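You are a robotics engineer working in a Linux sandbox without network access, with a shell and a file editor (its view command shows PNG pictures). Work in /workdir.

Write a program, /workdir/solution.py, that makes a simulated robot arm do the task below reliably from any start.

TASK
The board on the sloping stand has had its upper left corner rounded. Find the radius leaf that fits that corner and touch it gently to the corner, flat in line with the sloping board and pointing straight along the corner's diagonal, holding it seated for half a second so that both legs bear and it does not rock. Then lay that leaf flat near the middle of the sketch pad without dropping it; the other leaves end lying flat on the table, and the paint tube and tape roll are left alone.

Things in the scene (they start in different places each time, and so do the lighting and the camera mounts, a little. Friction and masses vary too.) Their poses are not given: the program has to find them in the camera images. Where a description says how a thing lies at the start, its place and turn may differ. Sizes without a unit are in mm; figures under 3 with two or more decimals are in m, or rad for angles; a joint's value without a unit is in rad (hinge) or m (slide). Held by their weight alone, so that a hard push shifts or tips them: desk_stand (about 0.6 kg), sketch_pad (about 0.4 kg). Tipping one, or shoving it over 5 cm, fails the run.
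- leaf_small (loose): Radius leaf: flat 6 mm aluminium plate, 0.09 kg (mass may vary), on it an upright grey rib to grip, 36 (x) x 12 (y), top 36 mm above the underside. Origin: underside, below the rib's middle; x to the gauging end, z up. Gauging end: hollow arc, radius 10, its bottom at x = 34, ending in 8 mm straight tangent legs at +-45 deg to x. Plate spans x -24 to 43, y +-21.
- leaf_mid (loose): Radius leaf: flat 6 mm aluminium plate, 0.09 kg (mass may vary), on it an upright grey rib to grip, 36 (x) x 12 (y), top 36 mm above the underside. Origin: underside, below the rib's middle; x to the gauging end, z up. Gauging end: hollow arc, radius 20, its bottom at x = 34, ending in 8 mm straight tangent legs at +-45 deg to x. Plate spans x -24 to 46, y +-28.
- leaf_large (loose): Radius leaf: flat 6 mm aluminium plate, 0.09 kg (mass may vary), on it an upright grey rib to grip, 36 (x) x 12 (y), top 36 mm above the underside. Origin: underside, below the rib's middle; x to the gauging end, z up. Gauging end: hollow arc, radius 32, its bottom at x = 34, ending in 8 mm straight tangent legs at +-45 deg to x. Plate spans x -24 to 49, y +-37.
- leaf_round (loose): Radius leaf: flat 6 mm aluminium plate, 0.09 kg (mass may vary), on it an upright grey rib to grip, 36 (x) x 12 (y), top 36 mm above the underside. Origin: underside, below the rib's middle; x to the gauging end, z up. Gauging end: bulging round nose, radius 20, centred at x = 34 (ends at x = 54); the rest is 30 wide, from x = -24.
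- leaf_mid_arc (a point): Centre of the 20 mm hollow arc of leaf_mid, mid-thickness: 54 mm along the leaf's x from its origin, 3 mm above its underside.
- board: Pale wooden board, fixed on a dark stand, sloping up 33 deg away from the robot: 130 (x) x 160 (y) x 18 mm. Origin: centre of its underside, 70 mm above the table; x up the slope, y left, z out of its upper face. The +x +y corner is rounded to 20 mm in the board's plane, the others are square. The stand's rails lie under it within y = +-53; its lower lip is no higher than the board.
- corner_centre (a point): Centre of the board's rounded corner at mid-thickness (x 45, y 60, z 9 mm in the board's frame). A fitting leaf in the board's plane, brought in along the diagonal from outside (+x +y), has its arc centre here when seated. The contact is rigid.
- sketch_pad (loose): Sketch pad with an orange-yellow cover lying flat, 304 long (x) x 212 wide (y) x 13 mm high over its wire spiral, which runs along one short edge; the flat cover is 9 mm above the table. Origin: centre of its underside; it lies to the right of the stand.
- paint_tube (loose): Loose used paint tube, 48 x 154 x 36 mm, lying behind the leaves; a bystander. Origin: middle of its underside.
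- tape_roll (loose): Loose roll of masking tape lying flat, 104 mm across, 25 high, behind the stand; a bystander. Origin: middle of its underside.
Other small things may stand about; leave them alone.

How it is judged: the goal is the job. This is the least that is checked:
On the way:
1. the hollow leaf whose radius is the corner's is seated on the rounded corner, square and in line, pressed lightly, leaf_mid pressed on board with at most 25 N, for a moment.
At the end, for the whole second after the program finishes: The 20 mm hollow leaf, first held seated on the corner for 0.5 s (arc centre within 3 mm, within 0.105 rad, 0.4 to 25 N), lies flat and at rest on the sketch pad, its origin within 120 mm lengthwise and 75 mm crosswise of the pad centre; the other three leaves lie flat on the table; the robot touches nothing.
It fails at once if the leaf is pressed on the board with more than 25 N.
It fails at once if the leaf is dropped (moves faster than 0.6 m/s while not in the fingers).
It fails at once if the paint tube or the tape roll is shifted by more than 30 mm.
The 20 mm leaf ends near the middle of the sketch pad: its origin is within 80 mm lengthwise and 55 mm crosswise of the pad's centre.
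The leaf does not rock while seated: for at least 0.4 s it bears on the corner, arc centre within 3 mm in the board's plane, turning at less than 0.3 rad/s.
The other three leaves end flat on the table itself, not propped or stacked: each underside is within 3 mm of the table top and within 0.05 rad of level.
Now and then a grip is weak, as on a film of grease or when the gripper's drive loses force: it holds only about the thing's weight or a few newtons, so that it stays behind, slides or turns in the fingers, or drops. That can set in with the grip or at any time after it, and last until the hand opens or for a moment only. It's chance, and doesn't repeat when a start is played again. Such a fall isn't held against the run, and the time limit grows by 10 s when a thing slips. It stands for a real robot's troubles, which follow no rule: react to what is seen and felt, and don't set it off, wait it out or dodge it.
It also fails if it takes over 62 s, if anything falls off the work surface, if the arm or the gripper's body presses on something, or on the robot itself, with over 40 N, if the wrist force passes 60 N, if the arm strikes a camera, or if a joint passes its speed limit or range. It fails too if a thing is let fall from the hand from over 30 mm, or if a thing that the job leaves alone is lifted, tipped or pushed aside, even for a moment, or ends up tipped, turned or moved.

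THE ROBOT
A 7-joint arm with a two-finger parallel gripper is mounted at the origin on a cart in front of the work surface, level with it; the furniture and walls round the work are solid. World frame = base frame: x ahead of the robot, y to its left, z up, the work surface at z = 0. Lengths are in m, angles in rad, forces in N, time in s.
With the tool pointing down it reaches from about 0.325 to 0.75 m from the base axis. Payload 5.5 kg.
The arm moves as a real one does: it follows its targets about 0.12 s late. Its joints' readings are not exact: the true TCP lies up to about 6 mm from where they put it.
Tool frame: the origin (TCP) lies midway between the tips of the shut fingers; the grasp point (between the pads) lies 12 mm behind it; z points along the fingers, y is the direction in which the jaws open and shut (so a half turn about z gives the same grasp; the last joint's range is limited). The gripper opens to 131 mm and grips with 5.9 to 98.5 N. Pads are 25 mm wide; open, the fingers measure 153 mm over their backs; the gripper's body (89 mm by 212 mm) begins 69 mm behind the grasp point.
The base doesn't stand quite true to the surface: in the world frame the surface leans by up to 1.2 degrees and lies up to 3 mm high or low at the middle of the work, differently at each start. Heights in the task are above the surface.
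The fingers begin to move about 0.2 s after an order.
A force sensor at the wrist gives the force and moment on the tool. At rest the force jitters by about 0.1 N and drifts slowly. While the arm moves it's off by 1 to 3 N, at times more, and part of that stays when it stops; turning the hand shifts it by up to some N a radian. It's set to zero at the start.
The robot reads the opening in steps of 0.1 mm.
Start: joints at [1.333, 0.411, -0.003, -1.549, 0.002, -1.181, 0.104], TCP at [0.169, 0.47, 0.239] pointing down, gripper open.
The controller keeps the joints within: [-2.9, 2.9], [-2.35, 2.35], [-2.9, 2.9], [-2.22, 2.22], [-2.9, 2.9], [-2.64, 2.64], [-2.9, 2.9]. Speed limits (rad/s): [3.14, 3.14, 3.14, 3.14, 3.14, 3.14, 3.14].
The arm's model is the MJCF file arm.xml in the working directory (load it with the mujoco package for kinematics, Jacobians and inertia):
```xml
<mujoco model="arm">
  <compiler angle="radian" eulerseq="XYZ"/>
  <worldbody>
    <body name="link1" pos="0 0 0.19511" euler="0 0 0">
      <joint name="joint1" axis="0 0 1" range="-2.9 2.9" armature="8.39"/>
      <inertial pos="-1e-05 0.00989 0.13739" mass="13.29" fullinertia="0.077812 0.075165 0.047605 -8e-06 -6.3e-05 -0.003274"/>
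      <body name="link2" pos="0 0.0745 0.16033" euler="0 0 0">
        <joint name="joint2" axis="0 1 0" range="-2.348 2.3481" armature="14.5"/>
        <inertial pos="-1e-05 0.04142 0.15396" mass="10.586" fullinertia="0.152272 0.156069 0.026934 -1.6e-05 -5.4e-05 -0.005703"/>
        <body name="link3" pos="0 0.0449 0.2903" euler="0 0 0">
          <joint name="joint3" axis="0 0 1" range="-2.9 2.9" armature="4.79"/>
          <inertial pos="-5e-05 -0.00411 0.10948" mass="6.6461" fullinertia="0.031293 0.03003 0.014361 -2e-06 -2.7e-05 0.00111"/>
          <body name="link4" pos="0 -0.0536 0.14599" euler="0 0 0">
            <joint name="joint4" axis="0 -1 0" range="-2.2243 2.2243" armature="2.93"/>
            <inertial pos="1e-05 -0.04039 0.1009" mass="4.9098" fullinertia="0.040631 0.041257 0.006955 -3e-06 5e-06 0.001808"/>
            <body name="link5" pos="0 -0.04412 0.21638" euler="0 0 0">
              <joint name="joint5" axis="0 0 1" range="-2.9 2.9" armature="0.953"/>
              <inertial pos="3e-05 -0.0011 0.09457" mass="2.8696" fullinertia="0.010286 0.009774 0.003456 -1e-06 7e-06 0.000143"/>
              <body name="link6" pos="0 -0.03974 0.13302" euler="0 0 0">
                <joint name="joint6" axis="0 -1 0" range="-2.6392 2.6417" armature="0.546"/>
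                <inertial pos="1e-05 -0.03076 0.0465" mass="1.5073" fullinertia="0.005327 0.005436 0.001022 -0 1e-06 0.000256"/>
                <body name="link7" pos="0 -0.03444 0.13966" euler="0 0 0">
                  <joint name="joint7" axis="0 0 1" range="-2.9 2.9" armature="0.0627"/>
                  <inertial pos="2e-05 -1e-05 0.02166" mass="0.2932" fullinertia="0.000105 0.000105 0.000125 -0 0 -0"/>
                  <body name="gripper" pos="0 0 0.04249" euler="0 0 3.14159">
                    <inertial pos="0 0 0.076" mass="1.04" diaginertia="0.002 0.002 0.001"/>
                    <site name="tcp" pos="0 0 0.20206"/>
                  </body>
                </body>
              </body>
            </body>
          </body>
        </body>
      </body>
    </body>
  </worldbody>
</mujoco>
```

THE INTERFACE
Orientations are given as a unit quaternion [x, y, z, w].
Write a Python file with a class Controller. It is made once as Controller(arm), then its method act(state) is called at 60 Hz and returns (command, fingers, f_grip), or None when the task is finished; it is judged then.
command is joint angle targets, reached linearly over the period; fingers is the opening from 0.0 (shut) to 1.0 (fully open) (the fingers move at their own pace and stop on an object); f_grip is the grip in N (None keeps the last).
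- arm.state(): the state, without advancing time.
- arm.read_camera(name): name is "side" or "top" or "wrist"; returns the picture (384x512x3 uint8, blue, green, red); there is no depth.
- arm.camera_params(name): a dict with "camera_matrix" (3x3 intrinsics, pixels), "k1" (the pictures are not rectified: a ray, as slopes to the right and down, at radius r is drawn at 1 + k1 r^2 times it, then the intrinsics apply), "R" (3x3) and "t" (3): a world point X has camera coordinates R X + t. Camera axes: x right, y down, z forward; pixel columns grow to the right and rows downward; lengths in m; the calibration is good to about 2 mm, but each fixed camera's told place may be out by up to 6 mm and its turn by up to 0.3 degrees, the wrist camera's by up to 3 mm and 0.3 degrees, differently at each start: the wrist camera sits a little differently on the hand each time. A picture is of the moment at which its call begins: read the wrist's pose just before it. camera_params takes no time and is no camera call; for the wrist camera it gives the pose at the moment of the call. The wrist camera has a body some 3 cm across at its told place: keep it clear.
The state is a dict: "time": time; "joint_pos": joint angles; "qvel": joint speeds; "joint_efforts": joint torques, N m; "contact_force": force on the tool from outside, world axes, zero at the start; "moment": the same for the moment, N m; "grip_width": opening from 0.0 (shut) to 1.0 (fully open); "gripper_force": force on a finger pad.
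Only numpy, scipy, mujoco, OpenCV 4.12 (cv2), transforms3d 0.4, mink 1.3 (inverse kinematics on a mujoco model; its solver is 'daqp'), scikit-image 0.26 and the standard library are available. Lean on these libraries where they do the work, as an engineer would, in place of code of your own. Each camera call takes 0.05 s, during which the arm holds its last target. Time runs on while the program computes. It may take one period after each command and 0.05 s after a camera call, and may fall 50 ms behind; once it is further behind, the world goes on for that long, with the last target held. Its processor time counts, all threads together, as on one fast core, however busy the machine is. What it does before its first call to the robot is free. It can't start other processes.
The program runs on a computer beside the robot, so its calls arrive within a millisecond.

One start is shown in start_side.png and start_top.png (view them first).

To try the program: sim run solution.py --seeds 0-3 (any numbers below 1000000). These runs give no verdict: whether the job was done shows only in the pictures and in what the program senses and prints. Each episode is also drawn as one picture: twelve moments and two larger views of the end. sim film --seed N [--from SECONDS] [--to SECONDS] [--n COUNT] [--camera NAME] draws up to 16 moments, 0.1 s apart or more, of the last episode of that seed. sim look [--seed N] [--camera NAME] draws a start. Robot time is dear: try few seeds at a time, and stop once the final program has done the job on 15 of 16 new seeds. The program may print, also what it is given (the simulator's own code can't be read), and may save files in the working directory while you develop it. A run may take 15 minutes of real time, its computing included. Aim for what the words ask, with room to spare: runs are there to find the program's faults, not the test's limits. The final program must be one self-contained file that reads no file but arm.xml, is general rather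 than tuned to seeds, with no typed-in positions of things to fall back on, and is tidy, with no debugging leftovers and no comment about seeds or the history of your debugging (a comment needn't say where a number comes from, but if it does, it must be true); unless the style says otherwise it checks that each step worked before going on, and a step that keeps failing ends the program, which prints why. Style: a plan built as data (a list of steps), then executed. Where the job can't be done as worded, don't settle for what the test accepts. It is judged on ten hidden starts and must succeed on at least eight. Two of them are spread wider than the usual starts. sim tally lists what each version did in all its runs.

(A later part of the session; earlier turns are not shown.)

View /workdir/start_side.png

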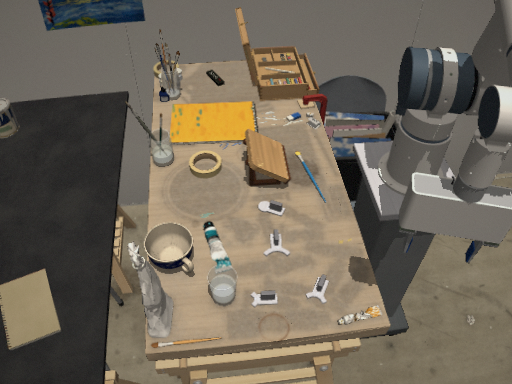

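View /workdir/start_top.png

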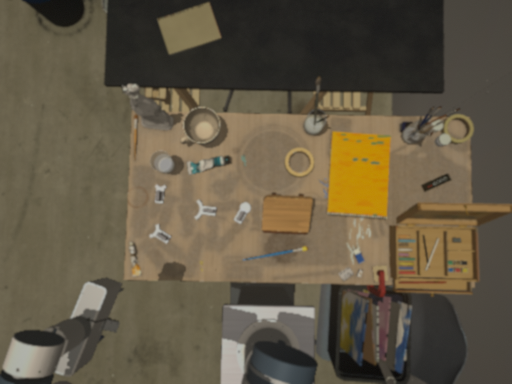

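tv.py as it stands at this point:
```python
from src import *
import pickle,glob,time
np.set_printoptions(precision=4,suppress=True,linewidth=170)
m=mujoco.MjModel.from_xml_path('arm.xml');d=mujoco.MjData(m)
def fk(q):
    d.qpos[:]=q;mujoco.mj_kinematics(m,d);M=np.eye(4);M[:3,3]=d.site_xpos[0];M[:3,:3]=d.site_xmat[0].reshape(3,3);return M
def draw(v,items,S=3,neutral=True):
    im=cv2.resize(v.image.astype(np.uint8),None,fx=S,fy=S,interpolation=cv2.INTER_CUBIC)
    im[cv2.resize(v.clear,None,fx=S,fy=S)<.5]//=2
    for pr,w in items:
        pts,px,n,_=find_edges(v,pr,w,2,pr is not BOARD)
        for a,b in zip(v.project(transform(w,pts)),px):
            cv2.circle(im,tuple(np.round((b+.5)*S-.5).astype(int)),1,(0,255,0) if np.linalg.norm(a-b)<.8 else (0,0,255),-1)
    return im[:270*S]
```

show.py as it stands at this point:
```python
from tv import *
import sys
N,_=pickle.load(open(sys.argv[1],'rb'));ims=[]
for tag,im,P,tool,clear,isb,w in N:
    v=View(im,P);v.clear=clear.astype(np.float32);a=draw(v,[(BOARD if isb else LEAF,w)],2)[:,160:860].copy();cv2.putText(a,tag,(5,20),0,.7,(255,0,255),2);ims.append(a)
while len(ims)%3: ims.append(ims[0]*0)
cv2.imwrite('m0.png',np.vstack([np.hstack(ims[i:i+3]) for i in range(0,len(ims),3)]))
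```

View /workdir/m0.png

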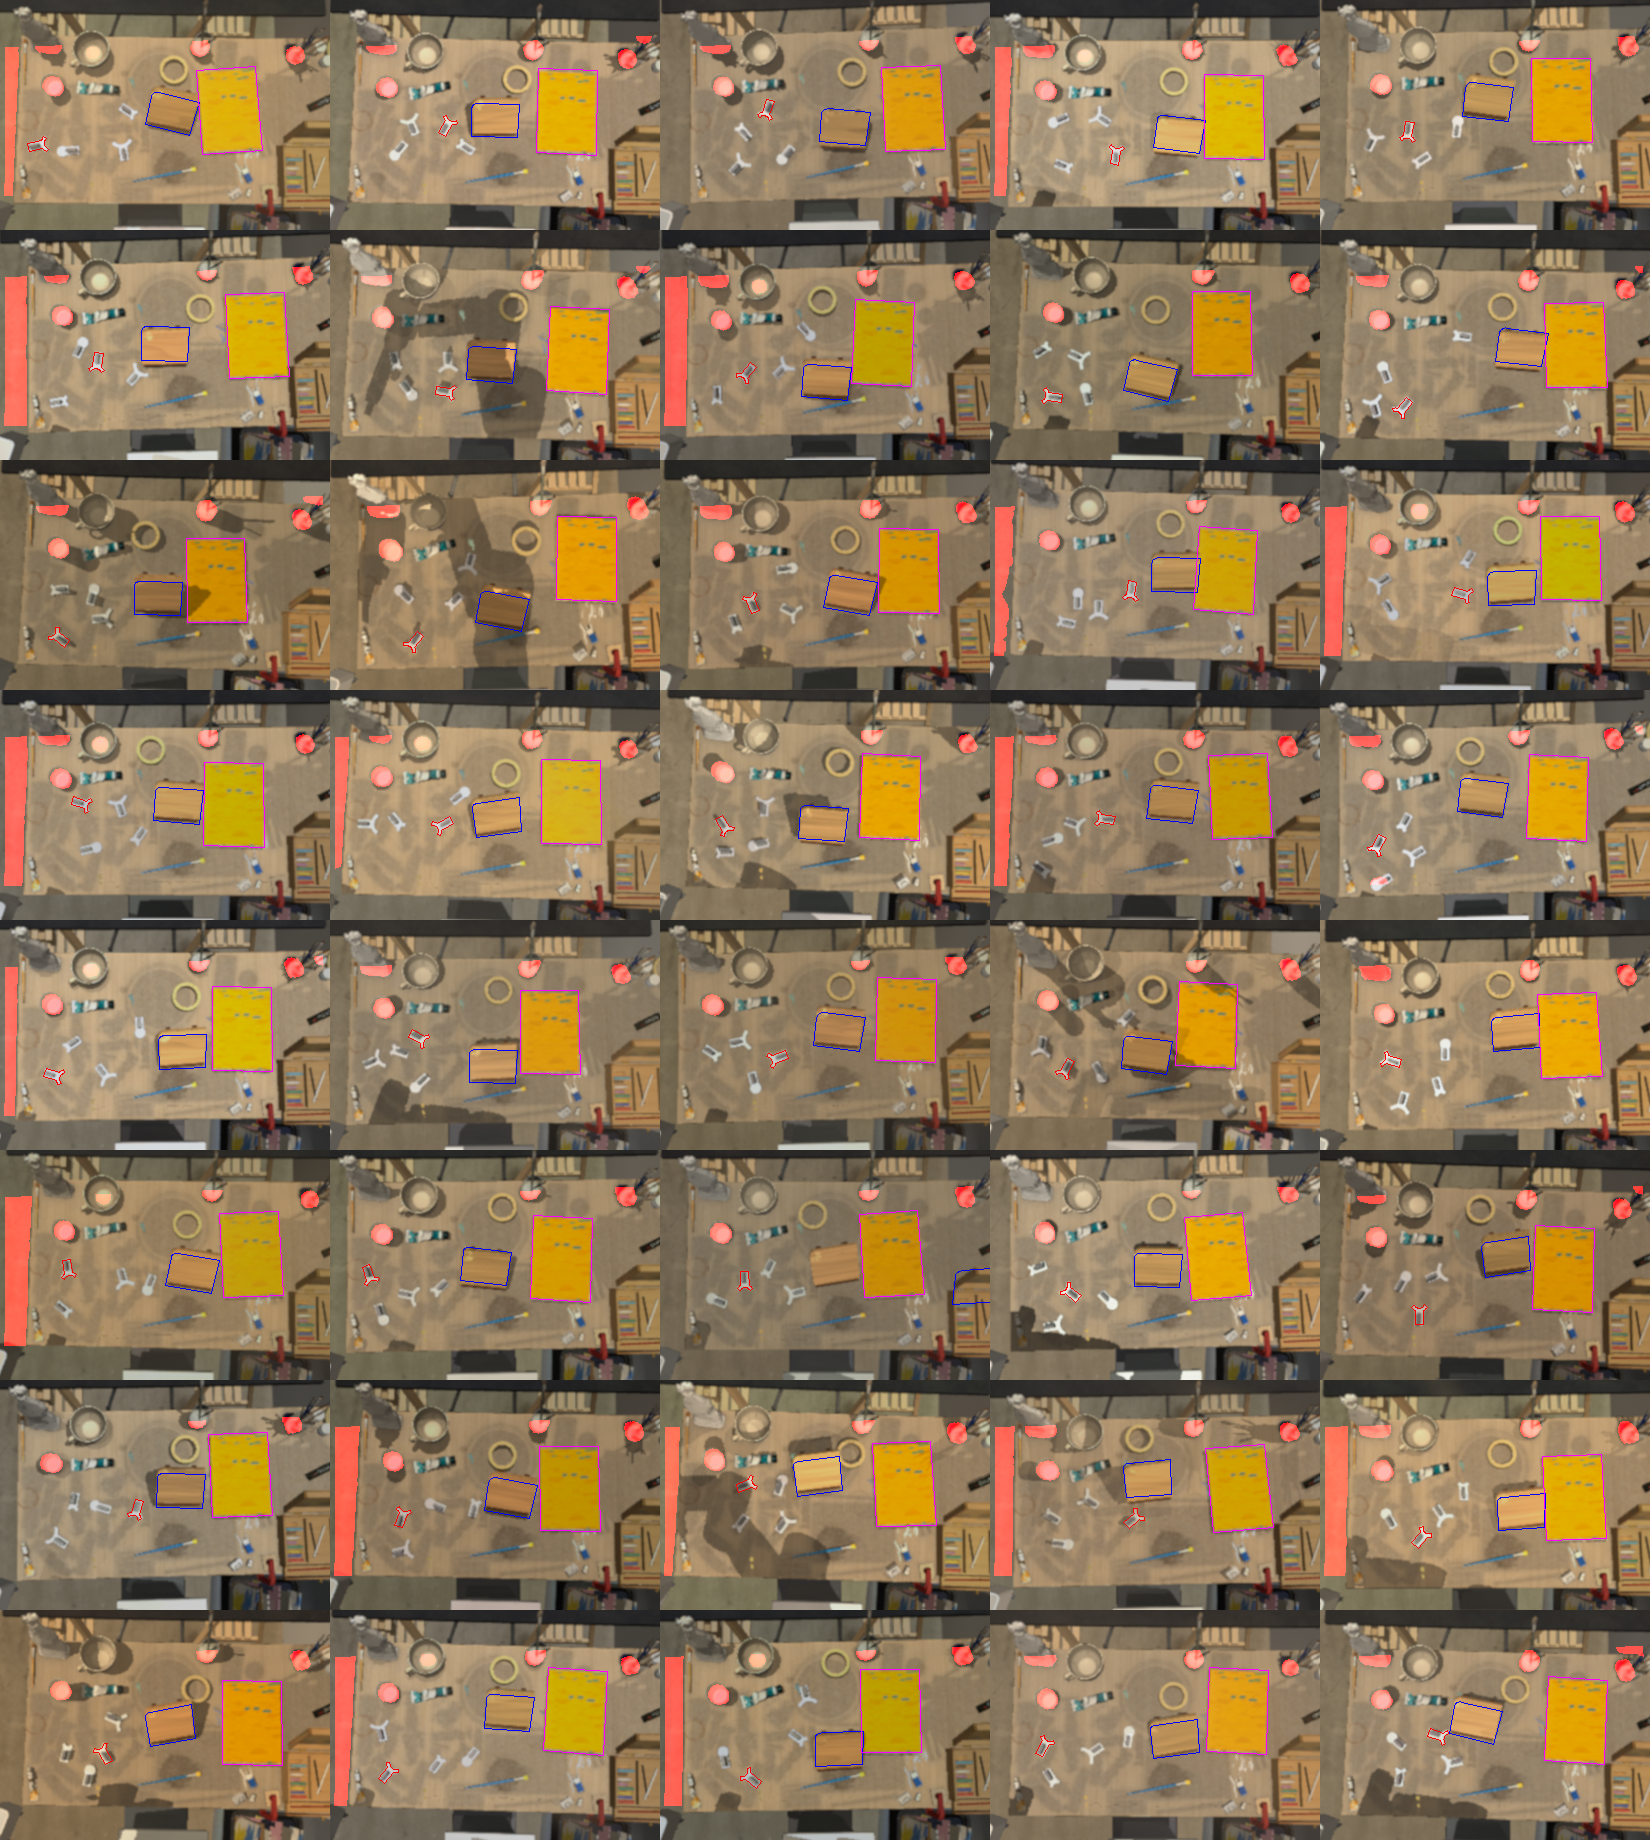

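```bash
cd /workdir; cat > lg.py <<'E'
from tv import *
import sys
np.set_printoptions(precision=2)
N,L=pickle.load(open(sys.argv[1],'rb'));t0,t1,k=map(float,sys.argv[2:5])
B=[n for n in N if n[5]][2][6];H=[np.linalg.inv(n[3])@n[6] for n in N if n[0]=='hold'][2];S=B@CORNER@np.linalg.inv(ARC_CENTRE)
for st,q in L[::int(k)]:
    if t0<st['time']<t1:
        a=between(S,fk(q)@H);b=between(S,fk(st['joint_pos'])@H);print('%.2f'%st['time'],a[0]*1e3,b[0]*1e3,b[1]*1e3,S[:3,:3].T@st['contact_force'],st['contact_force'],'%.1f %.1f'%(st['gripper_force'],st['grip_width']*131))
E
python lg.py data/r_1799217627655875795.pkl 15.0 22.6 5;python lg.py data/r_1799217627655875795.pkl 26.5 29 4;  python show.py data/r_1799217634923619295.pkl
```

View /workdir/m0.png

```text
15.07 [-2.28 -0.    0.  ] [-2.52 -0.05 -0.02] [-0.05  0.03  0.23] [ 0.12 -1.   -0.44] [-0.3   0.7  -0.79] 40.0 11.8
15.16 [-2.15 -0.    0.  ] [-2.35 -0.29 -0.07] [-0.37 -0.    0.06] [ 0.18 -1.21 -0.36] [-0.48  0.86 -0.82] 40.0 11.8
15.24 [-2.01 -0.    0.  ] [-2.2  -0.15 -0.04] [-0.19 -0.   -0.11] [ 0.24 -1.07 -0.32] [-0.48  0.7  -0.76] 40.0 11.8
15.32 [-1.88 -0.    0.  ] [-2.09 -0.04 -0.  ] [-0.07  0.03 -0.28] [ 0.03 -1.07 -0.25] [-0.37  0.83 -0.62] 40.0 11.8
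15.41 [-1.75 -0.    0.  ] [-1.95  0.07  0.02] [0.09 0.04 0.04] [ 0.08 -0.86 -0.34] [-0.26  0.62 -0.64] 40.0 11.8
15.49 [-1.61 -0.    0.  ] [-1.81  0.16  0.04] [ 0.21  0.04 -0.14] [ 0.05 -0.9  -0.14] [-0.37  0.69 -0.47] 40.0 11.8
15.57 [-1.48 -0.    0.  ] [-1.64  0.24  0.05] [ 0.33 -0.03 -0.22] [ 0.09 -1.09 -0.19] [-0.45  0.81 -0.6 ] 40.0 11.8
15.66 [-1.35 -0.    0.  ] [-1.55 -0.03 -0.01] [-0.06 -0.    0.26] [ 0.04 -0.99 -0.4 ] [-0.26  0.76 -0.71] 40.0 11.8
15.74 [-1.21 -0.    0.  ] [-1.45 -0.28 -0.05] [-0.35 -0.01  0.46] [ 0.01 -0.97 -0.33] [-0.27  0.75 -0.64] 40.0 11.8
15.82 [-1.08 -0.    0.  ] [-1.35 -0.13 -0.02] [-0.16  0.07  0.27] [ 0.04 -0.96 -0.28] [-0.31  0.73 -0.61] 40.0 11.8
15.91 [-0.95 -0.    0.  ] [-1.17 -0.05 -0.01] [-0.05  0.03  0.3 ] [-0.1  -1.05 -0.32] [-0.23  0.88 -0.61] 40.0 11.8
15.99 [-0.81 -0.    0.  ] [-0.95  0.04  0.01] [ 0.06 -0.05 -0.28] [ 0.24 -0.92 -0.26] [-0.45  0.59 -0.66] 40.0 11.8
16.07 [-0.68 -0.    0.  ] [-0.87  0.13  0.04] [ 0.17  0.04 -0.34] [ 0.07 -1.03 -0.2 ] [-0.41  0.78 -0.58] 40.0 11.8
16.16 [-0.55 -0.    0.  ] [-0.71  0.2   0.04] [ 0.28 -0.01 -0.16] [ 0.19 -1.09 -0.26] [-0.49  0.76 -0.69] 40.0 11.8
16.24 [-0.41 -0.    0.  ] [-0.56  0.01 -0.01] [-0.   -0.06 -0.1 ] [ 0.07 -0.7  -0.38] [-0.16  0.49 -0.61] 40.0 11.8
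16.32 [-0.28 -0.    0.  ] [-0.52 -0.28 -0.06] [-0.35  0.    0.17] [-0.06 -0.89 -0.35] [-0.17  0.73 -0.59] 40.0 11.8
16.41 [-0.15 -0.    0.  ] [-0.33 -0.12 -0.03] [-0.17 -0.05  0.34] [ 0.12 -0.8  -0.44] [-0.21  0.54 -0.71] 40.0 11.8
16.49 [-0.01 -0.    0.  ] [-0.24 -0.04 -0.01] [-0.04  0.03  0.27] [ 0.23 -0.81 -0.56] [-0.23  0.48 -0.86] 40.0 11.8
16.57 [ 0.12 -0.    0.  ] [-0.12  0.02  0.01] [0.04 0.02 0.18] [ 0.08 -0.77 -0.45] [-0.17  0.54 -0.69] 40.0 11.8
16.66 [ 0.25 -0.    0.  ] [0.04 0.17 0.04] [0.21 0.02 0.36] [-0.01 -0.9  -0.55] [-0.1   0.69 -0.79] 40.0 11.8
16.74 [ 0.39 -0.    0.  ] [0.13 0.24 0.06] [ 0.33  0.21 -0.35] [-0.05 -0.64 -0.38] [-0.05  0.52 -0.53] 40.0 11.8
16.82 [ 0.52 -0.    0.  ] [0.14 0.18 0.03] [ 0.26  0.41 -0.27] [-0.08 -0.27 -0.21] [ 0.04  0.25 -0.24] 40.0 11.8
16.91 [ 0.65 -0.    0.  ] [ 0.06  0.03 -0.  ] [0.1  0.77 0.31] [-0.68  0.17 -0.24] [0.69 0.23 0.13] 40.0 11.8
16.99 [0.73 0.02 0.  ] [0.09 0.09 0.02] [0.18 0.94 0.23] [-0.99 -0.01 -0.35] [0.89 0.55 0.1 ] 40.0 11.8
17.07 [0.76 0.07 0.  ] [0.16 0.06 0.03] [0.12 0.97 0.22] [-1.24  0.04 -0.43] [1.13 0.66 0.16] 40.0 11.8
17.16 [0.78 0.11 0.  ] [0.25 0.1  0.03] [0.14 0.9  0.07] [-1.33 -0.17 -0.16] [0.95 0.89 0.34] 40.0 11.8
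17.24 [0.79 0.14 0.  ] [0.25 0.08 0.02] [ 0.08  0.94 -0.03] [-1.53 -0.28 -0.15] [1.04 1.1  0.39] 40.0 11.8
17.32 [0.79 0.17 0.  ] [0.31 0.1  0.02] [0.06 0.87 0.03] [-1.91 -0.53 -0.09] [1.17 1.53 0.5 ] 40.0 11.8
17.41 [0.78 0.19 0.  ] [0.31 0.1  0.03] [0.02 0.9  0.14] [-2.02 -0.77  0.11] [1.03 1.8  0.62] 40.0 11.8
17.49 [0.76 0.2  0.  ] [0.39 0.09 0.  ] [-0.01  0.75  0.02] [-1.66 -0.66 -0.08] [0.92 1.49 0.36] 40.0 11.8
17.57 [ 0.75  0.21 -0.  ] [ 0.56  0.11 -0.  ] [-0.01  0.49 -0.1 ] [-1.73 -0.9  -0.03] [0.84 1.73 0.34] 40.0 11.8
17.66 [ 0.75  0.21 -0.  ] [ 0.55  0.15 -0.01] [ 0.02  0.51 -0.18] [-1.68 -0.95  0.03] [0.74 1.75 0.35] 40.0 11.8
17.74 [ 0.74  0.21 -0.  ] [ 0.57  0.13 -0.01] [-0.02  0.47 -0.22] [-1.74 -0.85  0.  ] [0.85 1.7  0.39] 40.0 11.8
17.82 [ 0.73  0.21 -0.  ] [ 0.54  0.13 -0.  ] [-0.02  0.54 -0.17] [-1.81 -1.16 -0.1 ] [0.81 1.98 0.22] 40.0 11.8
17.91 [ 0.72  0.2  -0.  ] [ 0.52  0.15 -0.01] [-0.    0.56 -0.21] [-1.78 -1.04  0.13] [0.72 1.88 0.44] 40.0 11.8
17.99 [ 0.71  0.19 -0.  ] [ 0.53  0.14 -0.01] [-0.01  0.55 -0.24] [-1.72 -1.07  0.12] [0.67 1.87 0.4 ] 40.0 11.8
18.07 [ 0.71  0.18 -0.  ] [ 0.54  0.13 -0.01] [-0.01  0.53 -0.17] [-1.83 -1.02 -0.08] [0.88 1.88 0.29] 40.0 11.8
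18.16 [ 0.7   0.18 -0.  ] [ 0.54  0.14 -0.  ] [-0.02  0.53 -0.24] [-1.88 -0.96 -0.01] [0.91 1.86 0.4 ] 40.0 11.8
18.24 [ 0.69  0.17 -0.  ] [ 0.52  0.12 -0.02] [-0.03  0.54 -0.16] [-1.93 -1.09  0.02] [0.86 2.   0.4 ] 40.0 11.8
18.38 [0.   0.17 0.  ] [ 0.51  0.13 -0.01] [-0.01  0.56 -0.22] [-1.79 -1.05 -0.07] [0.83 1.88 0.28] 40.0 11.8
18.46 [-2.56  0.17  0.  ] [ 0.53  0.14 -0.02] [ 0.    0.54 -0.22] [-2.   -0.89 -0.08] [1.06 1.87 0.42] 40.0 11.8
18.54 [-6.7   0.18  0.  ] [ 1.51 -0.38  0.02] [-1.61 -2.88 -0.14] [-0.32 -0.19 -0.3 ] [ 0.3   0.32 -0.2 ] 40.0 11.8
18.62 [-11.14   0.18   0.  ] [-1.32 -2.2  -0.01] [-5.83 -3.95 -3.83] [ 1.24 -1.57 -0.59] [-1.27  0.52 -1.57] 40.0 11.8
18.71 [-14.44   0.18   0.  ] [-8.34 -1.1   0.33] [-4.73  0.63 -5.11] [-0.51 -0.77 -0.11] [ 0.07  0.91 -0.17] 40.0 11.8
18.79 [-15.81   0.18   0.  ] [-12.66   0.1    0.28] [-2.32  0.98 -3.01] [-0.68 -0.93 -0.14] [ 0.14  1.13 -0.19] 40.0 11.8
18.88 [-15.91   0.18   0.  ] [-14.84   0.09   0.02] [-1.34  0.43 -1.12] [ 0.08 -0.98 -0.74] [-0.1   0.69 -1.01] 40.0 11.8
18.96 [-15.91   0.18   0.  ] [-15.3   -0.08  -0.12] [-0.96 -0.27  0.13] [ 0.01 -1.1  -0.46] [-0.26  0.85 -0.8 ] 40.0 11.8
19.04 [-15.91   0.18   0.  ] [-15.3   -0.08  -0.07] [-0.73 -0.59  0.66] [ 0.36 -0.91 -0.4 ] [-0.45  0.5  -0.82] 40.0 11.8
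19.12 [-15.91   0.18   0.  ] [-15.48  -0.01  -0.01] [-0.47 -0.4   1.01] [ 0.24 -0.84 -0.41] [-0.33  0.51 -0.75] 40.0 11.8
19.21 [-15.91   0.18   0.  ] [-15.63   0.02   0.  ] [-0.35 -0.25  1.22] [ 0.24 -1.11 -0.37] [-0.47  0.73 -0.82] 40.0 11.8
19.34 [-15.91   0.18   1.29] [-15.78   0.09   0.  ] [-0.13 -0.1   1.48] [ 0.29 -0.93 -0.49] [-0.36  0.54 -0.87] 40.0 11.8
19.43 [-15.91   0.18   6.95] [-15.53   0.19   0.35] [ 0.19 -0.87  1.51] [ 0.38 -1.11 -1.23] [-0.1   0.59 -1.59] 40.0 11.8
19.51 [-15.91   0.18  14.53] [-14.52   0.21   2.75] [ 1.49 -3.91  2.94] [ 0.63 -0.47 -1.75] [ 0.29 -0.12 -1.89] 40.0 11.8
19.59 [-15.91   0.18  19.34] [-15.48  -0.19   8.94] [ 2.01 -3.41  4.88] [ 1.43 -1.04 -1.23] [-0.82 -0.08 -1.99] 40.0 11.8
19.68 [-15.89   0.18  20.05] [-18.52  -0.17  16.38] [1.69 2.58 5.18] [-0.43 -0.44  0.23] [-0.02  0.62  0.21] 40.0 11.8
19.76 [-13.63   0.18  20.05] [-18.36  -0.32  19.83] [0.67 3.5  4.31] [ 0.05 -0.51  0.32] [-0.44  0.41  0.06] 40.0 11.8
19.84 [-6.62  0.19 20.05] [-15.93  -0.4   20.12] [0.07 0.78 3.61] [-0.68 -0.7  -0.63] [ 0.5   0.91 -0.51] 40.0 11.8
19.93 [ 1.48  0.19 20.05] [-9.78  1.73 20.69] [ 3.13 -1.48  4.14] [ 0.3  -1.76 -0.44] [-0.76  1.22 -1.14] 40.0 11.8
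20.01 [ 5.74  0.2  20.05] [-2.08  3.01 21.3 ] [ 4.78 -0.78  4.37] [1.11 0.46 0.03] [-0.6  -1.01 -0.25] 40.0 11.8
20.09 [ 6.09  0.2  20.03] [ 4.9   1.16 20.99] [ 1.59 -2.48  2.7 ] [ 1.32 -1.38 -0.33] [-1.38  0.33 -1.32] 40.0 11.8
20.18 [ 6.09  0.2  19.44] [ 6.19  0.61 20.72] [ 0.58 -1.11  2.5 ] [ 0.55 -0.96 -0.52] [-0.54  0.42 -1.01] 40.0 11.8
20.26 [ 6.09  0.2  18.05] [ 5.41  0.59 20.28] [0.57 0.87 2.5 ] [-0.06 -0.9  -0.35] [-0.18  0.73 -0.6 ] 40.0 11.8
20.34 [ 6.09  0.2  16.66] [ 5.23  0.54 19.42] [0.07 1.66 1.62] [ 0.37 -0.5  -0.45] [-0.24  0.15 -0.71] 40.0 11.8
20.43 [ 6.09  0.2  16.07] [ 5.12  0.53 18.26] [-0.57  2.26  0.42] [ 0.38 -0.85 -0.32] [-0.48  0.45 -0.74] 40.0 11.8
20.51 [ 6.09  0.2  16.05] [ 4.99  0.62 17.47] [-0.95  2.75 -0.58] [ 0.37 -1.05 -0.52] [-0.46  0.6  -0.97] 40.0 11.8
20.59 [ 6.09  0.2  16.05] [ 4.99  0.64 17.25] [-1.08  2.85 -0.89] [ 0.31 -0.74 -0.41] [-0.33  0.39 -0.74] 40.0 11.8
20.68 [ 6.09  0.2  16.05] [ 5.16  0.62 17.03] [-0.75  2.45 -0.35] [ 0.04 -1.1  -0.42] [-0.29  0.83 -0.77] 40.0 11.8
20.76 [ 6.09  0.2  16.05] [ 5.65  0.56 16.66] [-0.33  1.35  0.26] [ 0.16 -0.89 -0.28] [-0.37  0.6  -0.63] 40.0 11.8
20.84 [ 6.09  0.2  16.05] [ 5.98  0.5  16.4 ] [-0.05  0.56  0.82] [ 0.44 -0.83 -0.45] [-0.44  0.38 -0.87] 40.0 11.8
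20.93 [ 6.09  0.2  16.05] [ 6.15  0.52 16.25] [0.17 0.16 0.98] [ 0.18 -0.86 -0.35] [-0.33  0.56 -0.68] 40.0 11.8
21.01 [ 6.09  0.2  16.05] [ 6.24  0.5  16.16] [ 0.28 -0.07  1.26] [ 0.1  -0.85 -0.3 ] [-0.29  0.61 -0.61] 40.0 11.8
21.09 [ 6.09  0.2  16.05] [ 6.29  0.52 16.15] [ 0.33 -0.14  1.16] [ 0.15 -1.03  0.04] [-0.6   0.75 -0.41] 40.0 11.8
21.18 [ 6.09  0.2  16.05] [ 6.31  0.52 16.12] [ 0.39 -0.22  1.23] [ 0.04 -0.94  0.37] [-0.66  0.77 -0.05] 40.0 11.8
21.26 [ 6.09  0.2  16.05] [ 6.33  0.45 16.1 ] [ 0.3  -0.26  1.36] [ 0.06 -0.72  0.71] [-0.75  0.6   0.3 ] 40.0 11.8
21.34 [ 6.09  0.2  16.05] [ 6.35  0.1  16.01] [-0.13 -0.4   1.75] [ 0.19 -0.61  1.73] [-1.34  0.52  1.15] 40.0 11.8
21.43 [ 6.09  0.2  16.05] [ 6.35  0.13 16.  ] [-0.13 -0.38  1.6 ] [ 0.12 -0.73  1.89] [-1.44  0.68  1.27] 40.0 11.8
21.51 [ 6.09  0.2  16.01] [ 6.36  0.16 16.  ] [-0.08 -0.4   1.59] [ 0.12 -0.76  1.89] [-1.45  0.7   1.25] 40.0 11.8
21.59 [ 6.09  0.2  15.85] [ 6.34  0.13 15.99] [-0.08 -0.4   1.71] [ 0.15 -0.6   2.15] [-1.54  0.57  1.52] 40.0 11.8
21.68 [ 6.09  0.2  15.68] [ 6.22  0.22 15.95] [ 0.17 -0.05  1.76] [ 0.29 -0.55  1.68] [-1.36  0.41  1.08] 40.0 11.8
21.76 [ 6.09  0.2  15.51] [ 6.19  0.15 15.87] [0.2  0.03 2.27] [ 0.13 -0.08  2.43] [-1.44  0.18  1.95] 40.0 11.8
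21.84 [ 6.09  0.2  15.35] [ 6.07 -0.35 15.65] [-0.38  0.16  2.82] [-0.09 -0.26  2.27] [-1.28  0.45  1.84] 40.0 11.8
21.93 [ 5.62  0.2  16.52] [ 6.05 -0.22 15.48] [-0.25  0.2   2.48] [-0.4  -0.5   2.31] [-1.19  0.82  1.91] 40.0 11.8
22.01 [ 3.13  0.2  22.73] [ 6.15 -0.22 15.47] [-0.26  0.05  2.49] [ 0.13 -0.18  1.21] [-0.83  0.17  0.9 ] 40.0 11.8
22.09 [-1.53  0.19 34.31] [ 8.08 -1.94 17.  ] [-2.31 -6.46  2.68] [ 1.14 -0.52 -2.03] [ 0.06 -0.4  -2.35] 40.0 11.8
22.18 [-7.18  0.19 48.35] [ 6.49 -1.9  25.01] [ -1.2  -10.91  -0.01] [ 0.6  -0.15 -0.99] [ 0.04 -0.3  -1.13] 40.0 11.8
22.26 [-12.15   0.18  60.72] [ 0.33 -1.52 37.94] [-0.08 -8.9   0.56] [ 1.02  0.14 -0.75] [-0.25 -0.76 -0.98] 40.0 11.8
22.34 [-15.12   0.18  68.11] [-6.35 -1.93 51.5 ] [-0.4  -5.92  2.09] [-0.62 -0.49  0.35] [0.03 0.79 0.36] 40.0 11.8
22.43 [-15.9    0.18  70.04] [-11.48  -2.43  61.73] [-0.87 -3.23  3.34] [ 0.07 -0.53  0.83] [-0.74  0.45  0.47] 40.0 11.8
22.51 [-15.87   0.21  69.99] [-13.92  -2.23  66.86] [-0.83 -2.19  4.03] [-0.13 -1.03  0.27] [-0.52  0.94 -0.1 ] 40.0 11.8
22.59 [-15.56   0.44  69.41] [-14.17  -1.46  68.17] [-0.58 -2.82  3.17] [ 0.45 -0.55 -0.48] [-0.31  0.15 -0.79] 40.0 11.8
26.52 [ 220.93  228.87 -113.56] [ 221.45  228.87 -113.47] [-556.64 -222.1   878.44] [ 0.26 -0.16  0.04] [-0.28 -0.02 -0.13] 40.0 11.8
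26.59 [ 220.93  228.87 -113.56] [ 221.56  228.65 -113.64] [-556.9  -222.02  878.41] [ 0.68 -0.6  -0.37] [-0.56  0.07 -0.8 ] 40.0 11.8
26.66 [ 220.93  228.87 -113.56] [ 221.55  228.7  -113.6 ] [-556.81 -222.02  878.32] [ 0.47 -0.65 -0.2 ] [-0.52  0.24 -0.6 ] 40.0 11.8
26.73 [ 221.    228.82 -113.68] [ 221.41  228.89 -113.56] [-556.43 -222.    878.44] [ 0.85 -0.45 -0.  ] [-0.8  -0.12 -0.51] 40.0 11.8
26.79 [ 221.24  228.6  -114.19] [ 221.59  228.63 -113.64] [-556.95 -222.05  878.38] [ 0.87 -0.66 -0.12] [-0.85  0.02 -0.7 ] 40.0 11.8
26.86 [ 221.48  228.37 -114.69] [ 221.29  229.04 -113.74] [-555.79 -221.83  878.57] [ 0.77 -0.41  0.09] [-0.78 -0.11 -0.39] 40.0 11.8
26.93 [ 221.72  228.15 -115.19] [ 221.12  229.26 -113.99] [-554.83 -221.57  878.65] [ 0.87 -0.7  -0.05] [-0.91  0.06 -0.65] 40.0 11.8
26.99 [ 221.96  227.93 -115.69] [ 220.97  229.41 -114.21] [-554.01 -221.32  878.81] [ 0.67 -0.78 -0.11] [-0.77  0.24 -0.65] 40.0 11.8
27.06 [ 222.21  227.71 -116.19] [ 221.07  229.48 -114.46] [-553.45 -221.39  878.8 ] [ 0.36 -0.54  0.12] [-0.56  0.24 -0.25] 40.0 11.8
27.12 [ 222.45  227.49 -116.7 ] [ 221.6   228.92 -115.07] [-554.18 -221.56  878.7 ] [ 0.62 -0.96 -0.39] [-0.67  0.39 -0.93] 40.0 11.8
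27.19 [ 222.69  227.27 -117.2 ] [ 222.17  228.35 -115.72] [-554.97 -221.8   878.65] [ 0.66 -0.56 -0.54] [-0.43  0.03 -0.93] 40.0 11.8
27.26 [ 222.93  227.05 -117.7 ] [ 222.48  227.89 -116.38] [-555.27 -221.65  878.16] [ 0.44 -0.97 -0.19] [-0.65  0.52 -0.7 ] 40.0 11.8
27.32 [ 223.17  226.82 -118.2 ] [ 222.78  227.55 -116.95] [-555.55 -221.6   878.53] [ 0.58 -0.73 -0.16] [-0.65  0.25 -0.64] 40.0 11.8
27.39 [ 223.42  226.6  -118.71] [ 223.11  227.33 -117.47] [-555.61 -221.72  878.42] [ 0.74 -0.86 -0.11] [-0.86  0.26 -0.71] 40.0 11.8
27.46 [ 223.66  226.38 -119.21] [ 223.39  227.08 -117.99] [-555.68 -221.76  878.45] [ 0.86 -0.57 -0.19] [-0.76 -0.05 -0.72] 40.0 11.8
27.52 [ 223.9   226.16 -119.71] [ 223.38  226.62 -118.63] [-555.87 -221.27  878.63] [ 0.69 -0.38 -0.12] [-0.59 -0.1  -0.52] 40.0 11.8
27.59 [ 224.14  225.94 -120.21] [ 223.27  226.06 -119.3 ] [-556.13 -220.67  879.05] [ 0.68 -0.58 -0.13] [-0.68  0.07 -0.6 ] 40.0 11.8
27.66 [ 224.39  225.72 -120.72] [ 223.57  225.88 -119.82] [-556.15 -220.61  878.9 ] [ 0.58 -0.54 -0.12] [-0.59  0.09 -0.54] 40.0 11.8
27.73 [ 224.63  225.49 -121.22] [ 224.14  225.86 -120.27] [-556.12 -220.9   878.27] [ 0.3  -0.57  0.08] [-0.51  0.3  -0.27] 40.0 11.8
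27.79 [ 224.87  225.27 -121.72] [ 224.49  225.75 -120.75] [-556.03 -220.99  878.12] [ 0.37 -0.4  -0.18] [-0.34  0.09 -0.45] 40.0 11.8
27.86 [ 225.11  225.05 -122.22] [ 224.78  225.57 -121.25] [-556.01 -221.03  877.97] [ 0.56 -0.74 -0.15] [-0.65  0.27 -0.63] 40.0 11.8
27.93 [ 225.35  224.83 -122.72] [ 225.09  225.39 -121.73] [-556.02 -221.13  877.95] [ 0.53 -0.74 -0.32] [-0.53  0.27 -0.75] 40.0 11.8
27.99 [ 225.6   224.61 -123.23] [ 225.37  225.2  -122.23] [-556.   -221.21  877.91] [ 0.25 -0.69 -0.19] [-0.38  0.41 -0.52] 40.0 11.8
28.06 [ 225.84  224.39 -123.73] [ 225.59  224.96 -122.71] [-556.03 -221.2   877.98] [ 0.82 -0.4  -0.12] [-0.7  -0.16 -0.58] 40.0 11.8
28.12 [ 226.08  224.17 -124.23] [ 225.56  224.54 -123.36] [-556.12 -220.68  878.15] [ 0.52 -0.68 -0.17] [-0.59  0.23 -0.6 ] 40.0 11.8
28.19 [ 226.32  223.94 -124.73] [ 225.67  224.17 -123.91] [-556.24 -220.49  878.32] [ 0.28 -0.64 -0.18] [-0.39  0.34 -0.5 ] 40.0 11.8
28.26 [ 226.57  223.72 -125.24] [ 226.05  224.04 -124.36] [-556.22 -220.68  878.16] [ 0.42 -0.43 -0.18] [-0.39  0.1  -0.48] 40.0 11.8
28.32 [ 226.81  223.5  -125.74] [ 226.29  223.85 -124.86] [-556.18 -220.75  878.24] [ 0.65 -0.31  0.12] [-0.67 -0.11 -0.27] 40.0 11.8
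28.39 [ 227.05  223.28 -126.24] [ 226.44  223.58 -125.37] [-556.17 -220.68  878.35] [ 0.17 -0.54 -0.01] [-0.36  0.34 -0.28] 40.0 11.8
28.46 [ 227.29  223.06 -126.74] [ 226.77  223.46 -125.78] [-556.22 -220.87  878.33] [-2.85  0.63  6.86] [-1.41  1.68  7.12] 40.0 11.8
28.52 [ 226.81  223.5  -125.74] [ 226.72  223.77 -125.97] [-555.52 -220.98  878.44] [-3.19  1.16  9.02] [-2.09  1.62  9.26] 40.0 11.8
28.59 [ 226.81  223.5  -125.74] [ 226.67  223.83 -126.  ] [-555.29 -220.9   878.42] [-2.41  1.31  6.88] [-1.42  0.88  7.21] 40.0 11.8
28.66 [ 226.81  223.5  -125.74] [ 226.66  223.9  -126.01] [-555.17 -220.98  878.55] [-2.36  1.56  6.72] [-1.26  0.63  7.15] 40.0 11.8
28.73 [ 226.81  223.5  -125.74] [ 226.74  223.65 -126.16] [-555.45 -220.78  878.35] [-0.6   0.32  0.54] [0.28 0.13 0.81] 0.0 14.5
28.79 [ 226.81  223.5  -125.74] [ 227.04  223.09 -126.24] [-556.58 -220.76  878.63] [ 0.12 -0.8   0.6 ] [-0.77  0.63  0.16] 0.0 26.4
28.86 [ 226.81  223.5  -125.74] [ 226.65  223.76 -126.14] [-555.28 -220.67  878.76] [-0.45  0.25  0.87] [-0.04  0.12  1.  ] 0.0 38.8
28.93 [ 226.81  223.5  -125.74] [ 227.02  223.25 -126.23] [-556.32 -220.83  878.61] [ 0.13 -0.74  0.57] [-0.73  0.57  0.15] 0.0 42.7
28.99 [ 226.81  223.5  -125.74] [ 226.82  223.46 -126.18] [-555.83 -220.71  878.73] [-0.38 -0.14  0.91] [-0.28  0.4   0.86] 0.0 43.7
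```

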